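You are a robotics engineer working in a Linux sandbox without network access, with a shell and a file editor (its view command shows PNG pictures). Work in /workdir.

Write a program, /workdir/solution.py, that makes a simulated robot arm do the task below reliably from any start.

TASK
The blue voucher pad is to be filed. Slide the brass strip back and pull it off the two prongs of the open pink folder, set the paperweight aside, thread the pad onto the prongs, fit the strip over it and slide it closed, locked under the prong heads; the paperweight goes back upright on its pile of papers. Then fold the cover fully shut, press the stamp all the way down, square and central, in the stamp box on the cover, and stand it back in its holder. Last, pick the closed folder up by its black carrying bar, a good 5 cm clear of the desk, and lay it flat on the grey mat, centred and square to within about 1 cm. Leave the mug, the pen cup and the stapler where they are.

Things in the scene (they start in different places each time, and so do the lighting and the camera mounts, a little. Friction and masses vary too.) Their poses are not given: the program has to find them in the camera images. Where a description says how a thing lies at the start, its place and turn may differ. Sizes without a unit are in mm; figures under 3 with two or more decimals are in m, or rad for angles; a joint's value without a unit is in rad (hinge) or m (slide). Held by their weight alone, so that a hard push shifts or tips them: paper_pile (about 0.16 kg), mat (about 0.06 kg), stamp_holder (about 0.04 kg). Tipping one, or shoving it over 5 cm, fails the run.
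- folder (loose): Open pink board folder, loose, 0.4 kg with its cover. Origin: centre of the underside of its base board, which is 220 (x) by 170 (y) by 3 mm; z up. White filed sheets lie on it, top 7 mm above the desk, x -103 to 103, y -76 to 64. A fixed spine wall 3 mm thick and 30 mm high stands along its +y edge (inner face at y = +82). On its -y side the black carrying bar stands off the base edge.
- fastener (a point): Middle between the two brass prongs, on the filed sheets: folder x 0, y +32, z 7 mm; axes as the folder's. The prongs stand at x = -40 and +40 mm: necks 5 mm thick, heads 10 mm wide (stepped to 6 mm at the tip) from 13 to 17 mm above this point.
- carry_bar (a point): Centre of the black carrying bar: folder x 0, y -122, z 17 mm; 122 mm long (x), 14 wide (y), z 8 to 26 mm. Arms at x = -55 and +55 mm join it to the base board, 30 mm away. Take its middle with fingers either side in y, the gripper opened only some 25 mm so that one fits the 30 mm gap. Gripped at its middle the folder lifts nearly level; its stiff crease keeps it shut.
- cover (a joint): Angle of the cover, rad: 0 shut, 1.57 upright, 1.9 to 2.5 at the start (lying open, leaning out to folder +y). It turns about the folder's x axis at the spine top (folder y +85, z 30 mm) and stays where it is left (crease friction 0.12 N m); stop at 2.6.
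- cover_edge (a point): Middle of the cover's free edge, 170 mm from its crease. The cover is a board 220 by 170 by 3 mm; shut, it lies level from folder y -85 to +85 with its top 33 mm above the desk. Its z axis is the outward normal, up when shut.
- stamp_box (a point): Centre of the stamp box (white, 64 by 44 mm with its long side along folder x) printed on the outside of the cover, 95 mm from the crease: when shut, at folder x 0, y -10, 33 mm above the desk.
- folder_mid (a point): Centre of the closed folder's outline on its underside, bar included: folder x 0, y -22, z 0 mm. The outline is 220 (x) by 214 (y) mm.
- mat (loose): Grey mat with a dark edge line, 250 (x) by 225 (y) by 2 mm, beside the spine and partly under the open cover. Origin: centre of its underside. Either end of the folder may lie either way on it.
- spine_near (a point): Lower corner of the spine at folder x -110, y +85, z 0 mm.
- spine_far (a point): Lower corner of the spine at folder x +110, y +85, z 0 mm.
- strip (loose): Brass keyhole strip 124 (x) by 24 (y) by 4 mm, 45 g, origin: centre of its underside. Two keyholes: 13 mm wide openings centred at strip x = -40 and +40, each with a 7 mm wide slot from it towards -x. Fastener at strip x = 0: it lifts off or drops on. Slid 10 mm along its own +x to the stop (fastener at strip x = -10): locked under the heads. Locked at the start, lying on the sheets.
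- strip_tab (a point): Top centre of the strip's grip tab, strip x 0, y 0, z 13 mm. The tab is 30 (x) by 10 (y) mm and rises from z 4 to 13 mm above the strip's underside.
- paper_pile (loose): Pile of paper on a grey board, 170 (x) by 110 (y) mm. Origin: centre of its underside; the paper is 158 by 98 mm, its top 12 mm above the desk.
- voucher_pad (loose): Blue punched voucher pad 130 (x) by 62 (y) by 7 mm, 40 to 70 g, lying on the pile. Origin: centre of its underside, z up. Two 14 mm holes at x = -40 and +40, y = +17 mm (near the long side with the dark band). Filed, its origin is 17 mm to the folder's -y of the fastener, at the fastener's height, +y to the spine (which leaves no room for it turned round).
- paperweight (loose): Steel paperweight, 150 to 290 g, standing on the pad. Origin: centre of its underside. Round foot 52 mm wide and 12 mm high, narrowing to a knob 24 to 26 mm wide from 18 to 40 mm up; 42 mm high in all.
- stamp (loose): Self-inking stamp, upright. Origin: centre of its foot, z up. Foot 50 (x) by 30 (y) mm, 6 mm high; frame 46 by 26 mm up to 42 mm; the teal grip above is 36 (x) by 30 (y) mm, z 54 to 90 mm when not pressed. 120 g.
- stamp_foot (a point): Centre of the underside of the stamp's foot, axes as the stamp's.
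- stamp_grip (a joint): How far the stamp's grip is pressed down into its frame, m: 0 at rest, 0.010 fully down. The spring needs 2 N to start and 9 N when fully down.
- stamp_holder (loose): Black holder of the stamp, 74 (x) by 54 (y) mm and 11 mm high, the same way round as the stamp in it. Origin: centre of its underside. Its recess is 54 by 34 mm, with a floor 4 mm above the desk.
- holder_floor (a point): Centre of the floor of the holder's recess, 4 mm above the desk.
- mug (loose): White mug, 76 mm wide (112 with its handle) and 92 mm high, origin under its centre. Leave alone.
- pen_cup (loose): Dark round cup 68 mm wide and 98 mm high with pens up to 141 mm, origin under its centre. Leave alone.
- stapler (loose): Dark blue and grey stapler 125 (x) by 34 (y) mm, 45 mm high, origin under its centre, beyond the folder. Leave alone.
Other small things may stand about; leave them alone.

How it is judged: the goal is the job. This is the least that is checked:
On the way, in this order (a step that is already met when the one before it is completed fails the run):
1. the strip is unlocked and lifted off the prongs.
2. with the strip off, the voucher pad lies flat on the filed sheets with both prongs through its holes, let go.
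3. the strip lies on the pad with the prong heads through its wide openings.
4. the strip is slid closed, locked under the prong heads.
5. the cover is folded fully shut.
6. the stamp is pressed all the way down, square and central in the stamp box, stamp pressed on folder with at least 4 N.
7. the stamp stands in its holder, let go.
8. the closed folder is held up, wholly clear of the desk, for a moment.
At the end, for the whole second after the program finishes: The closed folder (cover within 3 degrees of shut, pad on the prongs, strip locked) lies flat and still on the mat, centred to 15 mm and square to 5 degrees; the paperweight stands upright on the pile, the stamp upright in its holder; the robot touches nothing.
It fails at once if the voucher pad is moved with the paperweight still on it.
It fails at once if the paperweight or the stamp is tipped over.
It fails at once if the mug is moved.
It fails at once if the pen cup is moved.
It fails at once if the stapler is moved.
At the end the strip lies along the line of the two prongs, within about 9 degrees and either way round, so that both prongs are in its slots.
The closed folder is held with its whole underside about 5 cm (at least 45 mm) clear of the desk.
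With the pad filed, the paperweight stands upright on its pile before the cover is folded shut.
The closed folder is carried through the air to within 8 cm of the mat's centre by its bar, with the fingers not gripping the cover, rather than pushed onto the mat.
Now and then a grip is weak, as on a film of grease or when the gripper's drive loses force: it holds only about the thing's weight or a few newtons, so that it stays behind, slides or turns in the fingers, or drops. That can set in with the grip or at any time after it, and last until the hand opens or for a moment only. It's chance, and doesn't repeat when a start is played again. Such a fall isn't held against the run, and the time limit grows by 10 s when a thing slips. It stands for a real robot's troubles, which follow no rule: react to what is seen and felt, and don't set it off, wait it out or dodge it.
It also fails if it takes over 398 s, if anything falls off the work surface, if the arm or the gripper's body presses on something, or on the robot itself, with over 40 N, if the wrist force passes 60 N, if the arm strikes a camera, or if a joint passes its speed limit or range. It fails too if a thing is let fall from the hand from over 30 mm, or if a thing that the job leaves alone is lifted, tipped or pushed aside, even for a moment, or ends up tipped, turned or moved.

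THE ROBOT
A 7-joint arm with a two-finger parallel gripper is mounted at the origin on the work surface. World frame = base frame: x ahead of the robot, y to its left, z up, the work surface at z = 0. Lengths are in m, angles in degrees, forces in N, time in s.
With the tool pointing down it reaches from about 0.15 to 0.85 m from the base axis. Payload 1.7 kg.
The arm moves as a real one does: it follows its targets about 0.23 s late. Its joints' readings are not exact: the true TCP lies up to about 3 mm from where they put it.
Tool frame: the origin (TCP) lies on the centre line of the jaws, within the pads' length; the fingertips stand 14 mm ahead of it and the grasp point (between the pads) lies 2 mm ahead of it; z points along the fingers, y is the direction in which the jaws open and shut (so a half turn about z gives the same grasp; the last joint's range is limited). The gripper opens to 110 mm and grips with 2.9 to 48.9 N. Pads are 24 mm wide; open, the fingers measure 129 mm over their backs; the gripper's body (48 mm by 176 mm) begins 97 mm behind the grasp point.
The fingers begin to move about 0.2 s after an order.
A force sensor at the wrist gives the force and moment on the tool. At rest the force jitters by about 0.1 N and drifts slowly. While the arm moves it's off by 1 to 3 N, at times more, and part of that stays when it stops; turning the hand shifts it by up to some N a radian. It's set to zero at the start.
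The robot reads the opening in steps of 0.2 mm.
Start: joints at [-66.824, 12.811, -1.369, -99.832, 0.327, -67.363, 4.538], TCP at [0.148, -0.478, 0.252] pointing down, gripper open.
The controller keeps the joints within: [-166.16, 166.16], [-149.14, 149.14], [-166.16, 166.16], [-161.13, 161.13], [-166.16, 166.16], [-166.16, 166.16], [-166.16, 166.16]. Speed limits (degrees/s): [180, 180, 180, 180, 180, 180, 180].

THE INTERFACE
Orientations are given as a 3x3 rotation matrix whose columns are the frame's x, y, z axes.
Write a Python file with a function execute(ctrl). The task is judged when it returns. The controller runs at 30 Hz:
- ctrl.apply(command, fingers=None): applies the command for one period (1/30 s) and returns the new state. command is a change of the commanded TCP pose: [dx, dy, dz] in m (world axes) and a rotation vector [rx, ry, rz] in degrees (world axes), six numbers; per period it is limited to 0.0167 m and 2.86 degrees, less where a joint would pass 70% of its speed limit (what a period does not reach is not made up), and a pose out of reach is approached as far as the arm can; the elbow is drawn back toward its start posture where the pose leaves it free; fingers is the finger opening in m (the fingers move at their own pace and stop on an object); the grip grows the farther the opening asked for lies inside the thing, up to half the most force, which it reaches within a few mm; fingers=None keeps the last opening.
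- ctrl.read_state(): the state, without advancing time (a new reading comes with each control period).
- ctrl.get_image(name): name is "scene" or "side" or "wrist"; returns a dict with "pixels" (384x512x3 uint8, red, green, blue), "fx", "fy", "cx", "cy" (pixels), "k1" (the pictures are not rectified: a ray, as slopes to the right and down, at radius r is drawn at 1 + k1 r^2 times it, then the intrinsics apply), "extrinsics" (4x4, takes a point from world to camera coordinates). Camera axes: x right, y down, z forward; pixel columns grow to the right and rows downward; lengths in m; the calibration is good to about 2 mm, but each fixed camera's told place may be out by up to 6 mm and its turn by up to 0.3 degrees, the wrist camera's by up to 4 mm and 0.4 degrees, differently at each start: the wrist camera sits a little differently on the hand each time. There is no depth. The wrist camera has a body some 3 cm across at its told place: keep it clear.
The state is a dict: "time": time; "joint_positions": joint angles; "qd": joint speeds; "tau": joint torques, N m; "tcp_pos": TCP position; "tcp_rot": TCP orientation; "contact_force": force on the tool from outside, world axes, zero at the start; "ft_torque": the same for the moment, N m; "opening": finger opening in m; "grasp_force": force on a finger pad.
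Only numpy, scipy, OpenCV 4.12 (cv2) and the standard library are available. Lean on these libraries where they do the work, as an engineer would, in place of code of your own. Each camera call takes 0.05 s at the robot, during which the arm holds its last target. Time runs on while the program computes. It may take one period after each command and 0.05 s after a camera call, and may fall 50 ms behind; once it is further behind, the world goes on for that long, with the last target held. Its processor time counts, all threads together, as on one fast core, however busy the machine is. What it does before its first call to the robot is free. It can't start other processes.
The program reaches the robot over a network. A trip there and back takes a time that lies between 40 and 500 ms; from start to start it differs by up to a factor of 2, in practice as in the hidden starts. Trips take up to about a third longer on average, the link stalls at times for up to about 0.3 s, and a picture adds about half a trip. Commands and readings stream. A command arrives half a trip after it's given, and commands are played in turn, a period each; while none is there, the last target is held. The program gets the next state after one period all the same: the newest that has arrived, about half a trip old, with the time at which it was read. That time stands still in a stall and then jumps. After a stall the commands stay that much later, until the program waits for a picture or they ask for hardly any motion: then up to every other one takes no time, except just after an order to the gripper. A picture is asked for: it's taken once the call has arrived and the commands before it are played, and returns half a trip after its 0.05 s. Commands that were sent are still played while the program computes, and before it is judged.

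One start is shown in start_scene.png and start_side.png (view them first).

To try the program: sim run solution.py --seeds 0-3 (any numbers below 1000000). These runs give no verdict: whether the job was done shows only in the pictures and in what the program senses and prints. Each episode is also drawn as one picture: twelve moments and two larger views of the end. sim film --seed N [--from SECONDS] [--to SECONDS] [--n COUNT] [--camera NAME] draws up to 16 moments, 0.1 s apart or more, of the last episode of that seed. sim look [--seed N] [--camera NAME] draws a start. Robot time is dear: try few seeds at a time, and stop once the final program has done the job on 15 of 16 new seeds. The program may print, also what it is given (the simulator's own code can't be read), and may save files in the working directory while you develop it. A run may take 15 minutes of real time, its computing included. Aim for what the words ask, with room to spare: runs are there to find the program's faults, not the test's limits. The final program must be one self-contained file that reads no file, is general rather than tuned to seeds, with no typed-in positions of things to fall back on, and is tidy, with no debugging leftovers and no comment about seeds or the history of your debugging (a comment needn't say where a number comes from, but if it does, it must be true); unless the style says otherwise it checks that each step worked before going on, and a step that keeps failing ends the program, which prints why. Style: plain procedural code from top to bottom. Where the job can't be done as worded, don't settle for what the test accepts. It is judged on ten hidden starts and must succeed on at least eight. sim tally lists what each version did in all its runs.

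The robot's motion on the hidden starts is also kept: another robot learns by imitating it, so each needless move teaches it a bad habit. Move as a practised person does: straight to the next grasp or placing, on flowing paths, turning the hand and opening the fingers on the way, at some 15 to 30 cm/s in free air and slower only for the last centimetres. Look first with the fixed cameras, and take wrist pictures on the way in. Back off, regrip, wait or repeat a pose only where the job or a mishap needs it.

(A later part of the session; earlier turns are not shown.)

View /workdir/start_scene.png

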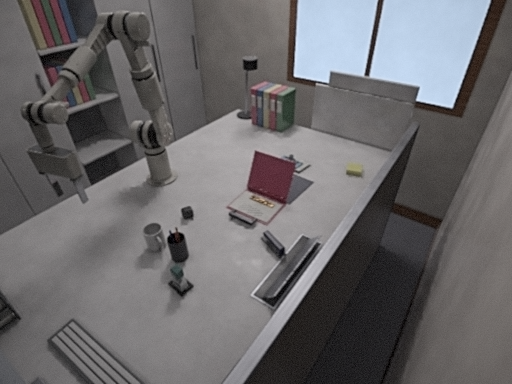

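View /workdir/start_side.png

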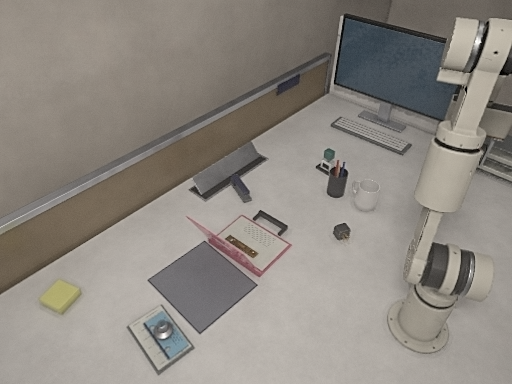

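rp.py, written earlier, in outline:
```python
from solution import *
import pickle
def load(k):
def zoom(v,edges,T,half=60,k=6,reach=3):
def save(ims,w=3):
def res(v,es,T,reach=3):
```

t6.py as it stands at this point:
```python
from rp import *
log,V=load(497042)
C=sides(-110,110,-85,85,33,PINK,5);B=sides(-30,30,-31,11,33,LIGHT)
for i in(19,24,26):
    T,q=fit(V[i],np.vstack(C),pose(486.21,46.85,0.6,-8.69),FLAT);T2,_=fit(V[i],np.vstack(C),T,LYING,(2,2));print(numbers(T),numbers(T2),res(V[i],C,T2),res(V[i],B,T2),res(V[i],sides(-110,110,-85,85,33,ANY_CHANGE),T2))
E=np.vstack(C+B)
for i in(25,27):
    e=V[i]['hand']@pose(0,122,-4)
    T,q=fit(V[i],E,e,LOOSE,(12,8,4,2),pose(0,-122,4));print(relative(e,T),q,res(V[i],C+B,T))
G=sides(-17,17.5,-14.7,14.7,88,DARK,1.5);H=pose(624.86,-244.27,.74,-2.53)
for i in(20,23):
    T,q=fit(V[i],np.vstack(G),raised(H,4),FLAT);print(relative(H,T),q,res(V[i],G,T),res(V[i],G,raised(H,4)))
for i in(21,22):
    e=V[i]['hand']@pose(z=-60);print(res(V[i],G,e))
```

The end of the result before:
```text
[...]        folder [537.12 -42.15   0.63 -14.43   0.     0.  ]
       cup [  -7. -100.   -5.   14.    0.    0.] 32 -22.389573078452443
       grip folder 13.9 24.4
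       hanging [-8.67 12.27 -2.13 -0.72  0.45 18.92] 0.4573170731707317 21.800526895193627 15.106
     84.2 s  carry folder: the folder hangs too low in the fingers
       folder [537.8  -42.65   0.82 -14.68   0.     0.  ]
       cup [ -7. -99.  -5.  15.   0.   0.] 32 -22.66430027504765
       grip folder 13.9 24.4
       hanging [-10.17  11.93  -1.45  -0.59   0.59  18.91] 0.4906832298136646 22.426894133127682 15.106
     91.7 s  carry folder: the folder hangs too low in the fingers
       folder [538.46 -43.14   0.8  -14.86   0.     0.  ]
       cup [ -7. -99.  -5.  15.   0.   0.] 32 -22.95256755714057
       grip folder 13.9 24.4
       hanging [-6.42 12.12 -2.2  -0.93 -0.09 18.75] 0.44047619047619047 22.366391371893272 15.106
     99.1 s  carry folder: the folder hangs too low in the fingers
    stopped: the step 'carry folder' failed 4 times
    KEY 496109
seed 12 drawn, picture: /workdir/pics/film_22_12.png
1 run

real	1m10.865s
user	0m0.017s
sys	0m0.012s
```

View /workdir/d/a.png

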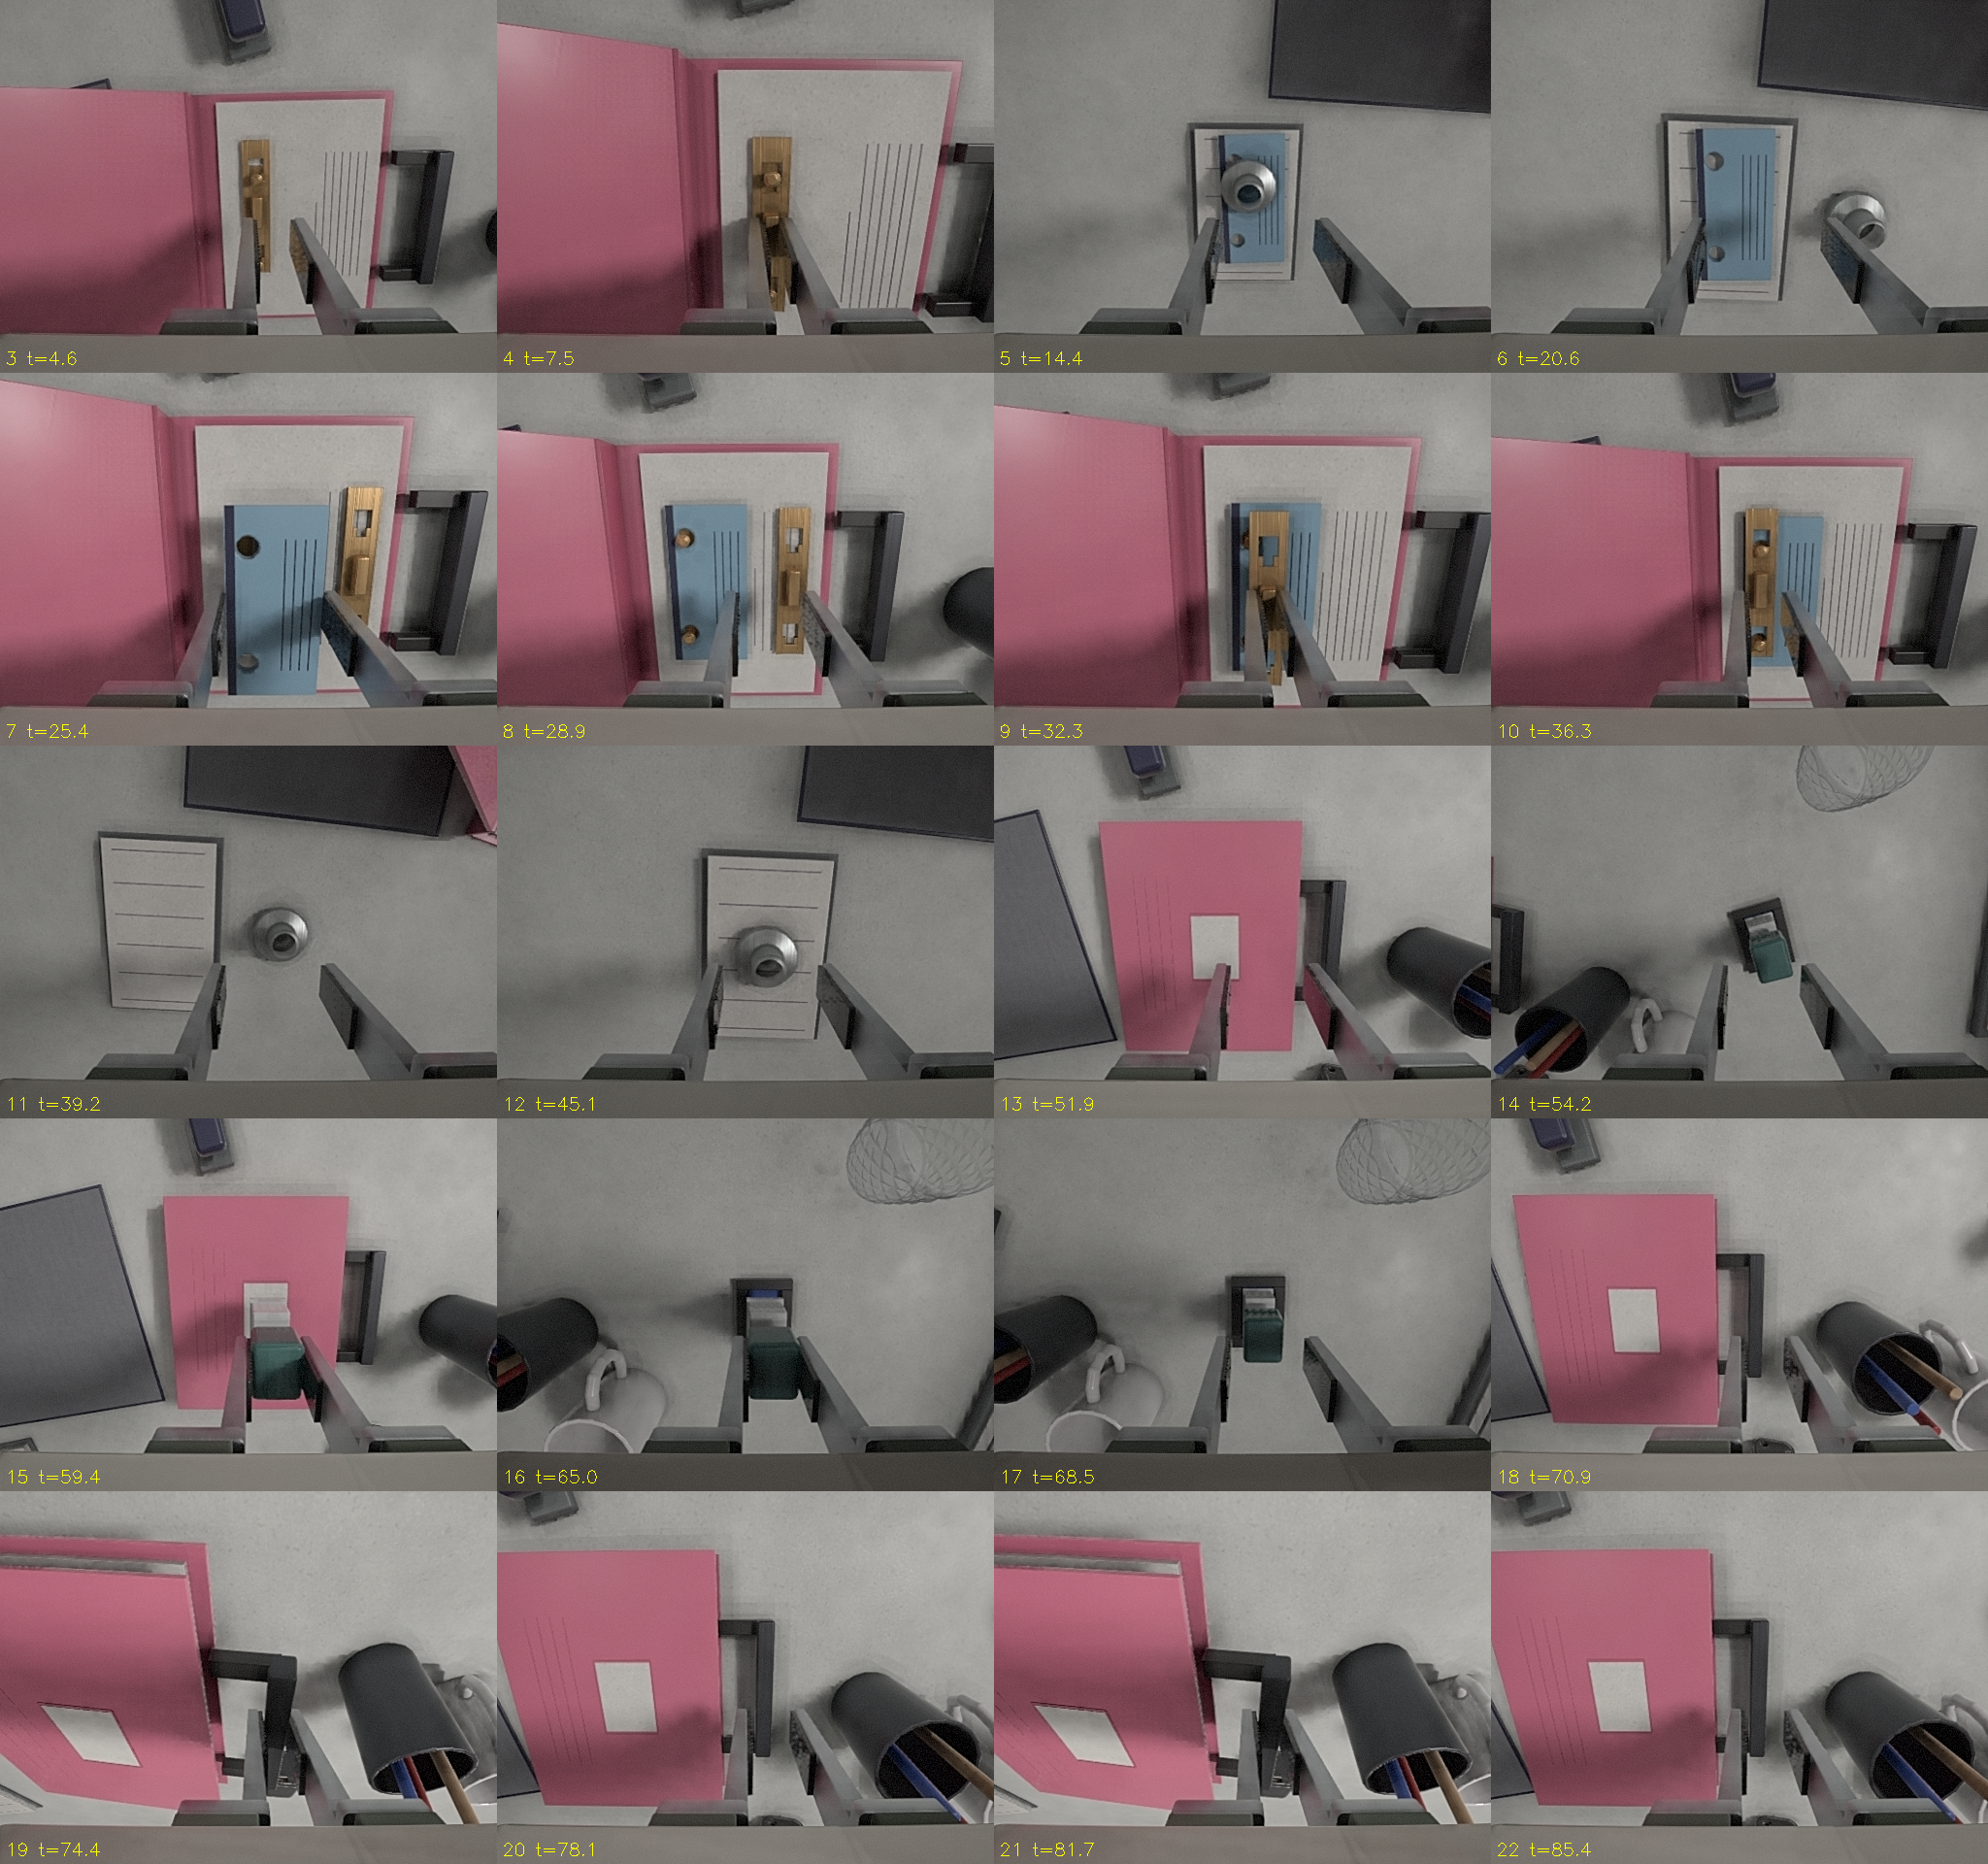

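```bash
cd /workdir; sim tally | tail -4; sim film --seed 12 --from 72 --to 76 --n 6 --camera scene; cat > t6.py <<'E'
from rp import *
def dump(a,b,k,F):
  for i,(c,f,s) in enumerate(log):
    if a<s['time']<b and i%k==0: print(round(s['time'],2),f,relative(F,measured_hand(SimpleNamespace(state=s))),F[:3,:3].T@s['contact_force'],F[:3,:3].T@s['ft_torque'],round(s['opening']*1e3,1),round(s['grasp_force'],1))
  print()
log,V=load(497042)
F=pose(486.21,46.85,0.4,-8.69)@pose(0,-122)
dump(89,92,5,F);dump(96.3,99.5,5,F)
log,V=load(496109)
F=pose(536.94,-41.8,0.91,-14.23)@pose(0,-122)
dump(72.3,75.5,4,F)
g=pose(0,-122,4)@pose(z=3.2,pitch=32);e=V[19]['hand']@inv(g);o=[]
for r in(0,-10,-20):
    T,q=fit(V[19],SHUT_FOLDER_EDGES,e@pose(0,-122,17)@pose(roll=r)@pose(0,122,-17),(3,1,2,1,5,10),(12,8,4,2),pose(0,-122,17));print(relative(e@pose(0,-122,17),T@pose(0,-122,17)),q)
    o.append(zoom(V[19],SHUT_FOLDER_EDGES,T,220,1.5) if 0 else zoom(V[19],SHUT_FOLDER_EDGES,T,330,1))
save(o)
E
python3 t6.py
```

View /workdir/pics/part_12_0.png

```text
version 4, dev.py: 1 runs, on seeds 0; peak wrist force 21 N, highest fall 0 mm, largest shift of a thing to be left alone 0 mm
version 5, dev.py: 1 runs, on seeds 0; peak wrist force 22 N, highest fall 1 mm, largest shift of a thing to be left alone 0 mm
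version 6, dev.py: 1 runs, on seeds 12; peak wrist force 13 N, highest fall 0 mm, largest shift of a thing to be left alone 0 mm
The program as it stands hasn't run.
picture: /workdir/pics/part_1_12.png
89.12 0.006 [ 0.17 -0.06  4.65  0.   -0.03 -0.  ] [-4.82 -2.67 -0.01] [-0.09  0.16  0.04] 26.1 0.0
89.32 0.006 [ 0.06 -0.07  4.02  0.   -0.03 -0.  ] [-4.67 -2.51  0.27] [-0.08  0.16  0.04] 26.1 0.0
89.48 0.006 [-0.14 -0.07  3.76  0.01 -0.01 -0.  ] [-4.81 -2.35  0.35] [-0.08  0.16  0.03] 21.6 0.0
89.64 0.006 [-0.22 -0.03  3.69  0.03 -0.01 -0.01] [-4.48 -2.13  1.4 ] [-0.02  0.11  0.09] 13.9 24.4
89.81 None [-0.25 -0.01  3.69  0.02 -0.02 -0.  ] [-4.2  -1.95  2.46] [-0.    0.1   0.08] 13.9 24.4
89.97 None [-0.25 -0.02  3.7   0.01 -0.02 -0.  ] [-5.5  -1.7   4.36] [0.05 0.38 0.1 ] 13.9 24.4
90.14 None [-0.45 -0.05  3.76 -0.01  0.03 -0.  ] [-4.54 -2.25 -1.64] [-0.04  0.09  0.03] 13.9 24.4
90.32 None [-1.18 -0.3   6.62 -0.01  0.19 -0.03] [-4.67 -2.28 -4.86] [-0.58  0.07  0.02] 13.9 24.6
90.48 None [-1.48 -0.45 16.74  0.01  0.23 -0.05] [-5.57 -2.63 -6.06] [-0.75  0.17  0.05] 14.1 24.9
91.0 None [ 0.12  0.01 78.65 -0.   -0.05  0.02] [-4.46 -2.63 -4.81] [-0.69  0.18  0.04] 13.9 24.8
91.17 None [-0.42 -0.1  80.42 -0.    0.06 -0.  ] [-4.68 -2.62 -4.86] [-0.7   0.17  0.04] 13.9 24.8
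91.33 None [-0.33 -0.06 80.78  0.01  0.05 -0.01] [-4.66 -2.35 -5.2 ] [-0.7   0.18  0.04] 13.9 24.8
91.51 None [ 1.53 -0.06 78.85 -0.01 -0.22 -0.  ] [-4.28 -2.4  -4.64] [-0.67  0.11  0.01] 13.9 24.7
91.67 None [ 0.61 -0.32 68.92  0.05 -0.09 -0.06] [-4.74 -2.42 -4.62] [-0.71  0.19  0.04] 13.9 24.8
91.83 None [ 0.08 -0.22 57.27  0.03 -0.01 -0.05] [-4.19 -3.08 -4.51] [-0.71  0.16  0.04] 13.9 24.8

96.41 0.006 [ 0.67  0.32  2.39 -0.26 -0.04 -0.01] [-4.58 -2.38  0.07] [-0.08  0.16  0.03] 26.1 0.0
96.58 0.006 [ 0.68  0.32  1.78 -0.27 -0.04 -0.  ] [-4.85 -2.5   0.38] [-0.08  0.16  0.04] 26.1 0.0
96.75 0.006 [ 0.6   0.38  1.51 -0.26 -0.02  0.01] [-4.87 -2.35  0.49] [-0.08  0.16  0.04] 19.4 0.0
96.9 0.006 [ 0.57  0.32  1.47 -0.22 -0.02  0.  ] [-5.38 -3.14  2.4 ] [-0.19  0.28  0.14] 13.9 24.4
97.08 None [ 0.54  0.34  1.48 -0.22 -0.02  0.  ] [-5.44 -2.95  2.3 ] [-0.2   0.27  0.14] 13.9 24.4
97.25 None [ 0.54  0.32  1.47 -0.23 -0.02  0.  ] [-5.45 -3.2   4.  ] [-0.28  0.3   0.15] 13.9 24.4
97.42 None [ 0.32  0.33  1.49 -0.27  0.01  0.01] [-4.17 -2.53 -1.12] [-0.15  0.06  0.07] 13.9 24.4
97.58 None [-1.4   0.41  4.51 -0.32  0.23  0.01] [-4.74 -3.02 -4.93] [-0.57  0.07  0.02] 13.9 24.6
97.75 None [-1.21  0.4  15.25 -0.29  0.24  0.  ] [-4.27 -2.76 -5.85] [-0.78  0.17  0.03] 14.3 25.3
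98.27 None [ 0.49  0.44 76.46 -0.26 -0.04  0.01] [-4.7  -2.2  -4.48] [-0.68  0.17  0.04] 14.3 25.2
98.42 None [ 0.06  0.33 78.   -0.26  0.06 -0.01] [-4.79 -2.53 -4.9 ] [-0.69  0.17  0.04] 14.3 25.2
98.58 None [ 0.15  0.31 78.42 -0.26  0.05 -0.01] [-4.39 -2.46 -4.9 ] [-0.68  0.16  0.03] 14.3 25.2
98.76 None [ 2.05  0.32 76.28 -0.27 -0.23 -0.01] [-4.37 -2.26 -4.63] [-0.65  0.09 -0.  ] 14.3 25.1
98.93 None [ 0.93 -0.16 65.47 -0.24 -0.08 -0.09] [-4.96 -2.57 -4.45] [-0.7   0.19  0.04] 14.3 25.2
99.09 None [ 0.65  0.17 53.74 -0.24 -0.01 -0.05] [-4.27 -2.66 -4.13] [-0.69  0.17  0.03] 14.3 25.2
99.27 None [ 0.59  0.23 41.03 -0.26 -0.   -0.02] [-4.96 -2.77 -4.54] [-0.7   0.17  0.03] 14.3 25.2
99.43 None [ 0.64  0.26 28.89 -0.26 -0.01 -0.01] [-4.23 -2.37 -4.74] [-0.7   0.17  0.04] 14.3 25.2

72.38 None [-0.36  0.   11.12 -0.01 31.76 -0.03] [-0.04 -0.55  0.19] [ 0.03 -0.4  -0.02] 26.1 0.0
72.53 0.006 [-0.07 -0.08  9.11 -0.01 31.88 -0.02] [ 0.34 -0.84  0.34] [ 0.03 -0.38 -0.03] 26.1 0.0
72.67 0.006 [-0.01 -0.11  8.14 -0.   31.94 -0.02] [ 0.46 -0.34  0.1 ] [ 0.03 -0.39 -0.04] 26.1 0.0
72.8 0.006 [-0.06 -0.1   7.75 -0.   31.97 -0.01] [ 0.14 -0.42  0.26] [ 0.02 -0.39 -0.03] 26.1 0.0
72.92 0.006 [-0.01 -0.11  7.55 -0.01 31.98 -0.01] [ 0.32 -0.49  0.19] [ 0.03 -0.39 -0.02] 25.7 0.0
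73.08 0.006 [ 0.06 -0.01  7.46  0.04 31.99  0.01] [-0.71 -0.39  1.24] [ 0.09 -0.09  0.02] 13.9 24.4
73.2 None [ 0.09 -0.05  7.45  0.02 32.    0.01] [-1.08 -0.32  2.14] [0.12 0.03 0.01] 13.9 24.4
73.33 None [ 0.06 -0.1   7.45  0.01 32.01  0.  ] [-1.43 -0.36  3.23] [0.15 0.2  0.02] 13.9 24.4
73.47 None [ 0.11 -0.05  7.46  0.02 32.02  0.01] [-0.94  0.1   5.24] [0.19 0.38 0.  ] 13.9 24.5
73.61 None [ 0.11 -0.05  7.47  0.01 32.02  0.  ] [-0.79 -0.31  2.84] [0.14 0.06 0.03] 13.9 24.5
73.74 None [ 0.1   0.01  8.4  -0.02 31.98 -0.01] [ 0.02 -0.31 -3.06] [-0.13 -0.66  0.04] 13.9 24.5
73.86 None [-0.28 -0.35 12.68 -0.11 32.02 -0.11] [ 0.09 -0.41 -4.86] [-0.55 -0.95 -0.02] 13.9 24.5
74.01 None [-1.29 -0.82 25.97 -0.08 32.17 -0.16] [ 0.08 -1.32 -6.02] [-0.61 -0.95 -0.  ] 14.4 24.5
74.48 None [ 0.27 -0.1  86.17  0.   31.92 -0.02] [ 0.23 -0.46 -4.17] [-0.53 -0.91 -0.03] 15.1 24.5
74.61 None [-0.18 -0.13 87.67 -0.   32.02 -0.02] [ 0.26 -0.33 -4.83] [-0.58 -0.93 -0.02] 15.1 24.5
74.74 None [-0.22 -0.09 88.3  -0.01 32.04 -0.01] [ 0.29 -0.58 -4.66] [-0.58 -0.93 -0.03] 15.1 24.5
74.88 None [-0.2  -0.09 88.3  -0.   32.04  0.01] [ 0.11 -0.54 -4.77] [-0.58 -0.94 -0.03] 15.1 24.5
75.02 None [ 1.11  0.2  85.46  0.03 31.8   0.06] [ 0.42 -0.4  -4.1 ] [-0.53 -0.95 -0.06] 15.1 24.5
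75.12 None [ 0.78  0.25 78.96  0.02 31.86  0.07] [-0.06 -0.74 -4.51] [-0.56 -0.93 -0.01] 15.1 24.5
75.28 None [ 0.16  0.03 67.93  0.   31.97  0.02] [ 0.86 -0.13 -4.73] [-0.59 -0.97 -0.03] 15.1 24.5
75.4 None [ 0.02  0.02 58.64  0.01 32.    0.02] [ 0.3  -0.49 -4.33] [-0.56 -0.95 -0.03] 15.1 24.5

[  7.41  -1.9  -10.95   1.09  -4.39   4.94] 0.18354430379746836
[ 0.59 -1.15  0.53 -0.9   0.4  -7.05] 0.7932960893854749
[  0.04  -0.9   -0.16  -1.72  -4.25 -21.31] 0.167420814479638
```

```text
The path /workdir/pics/part_12_0.png does not exist. Please provide a valid path.
```

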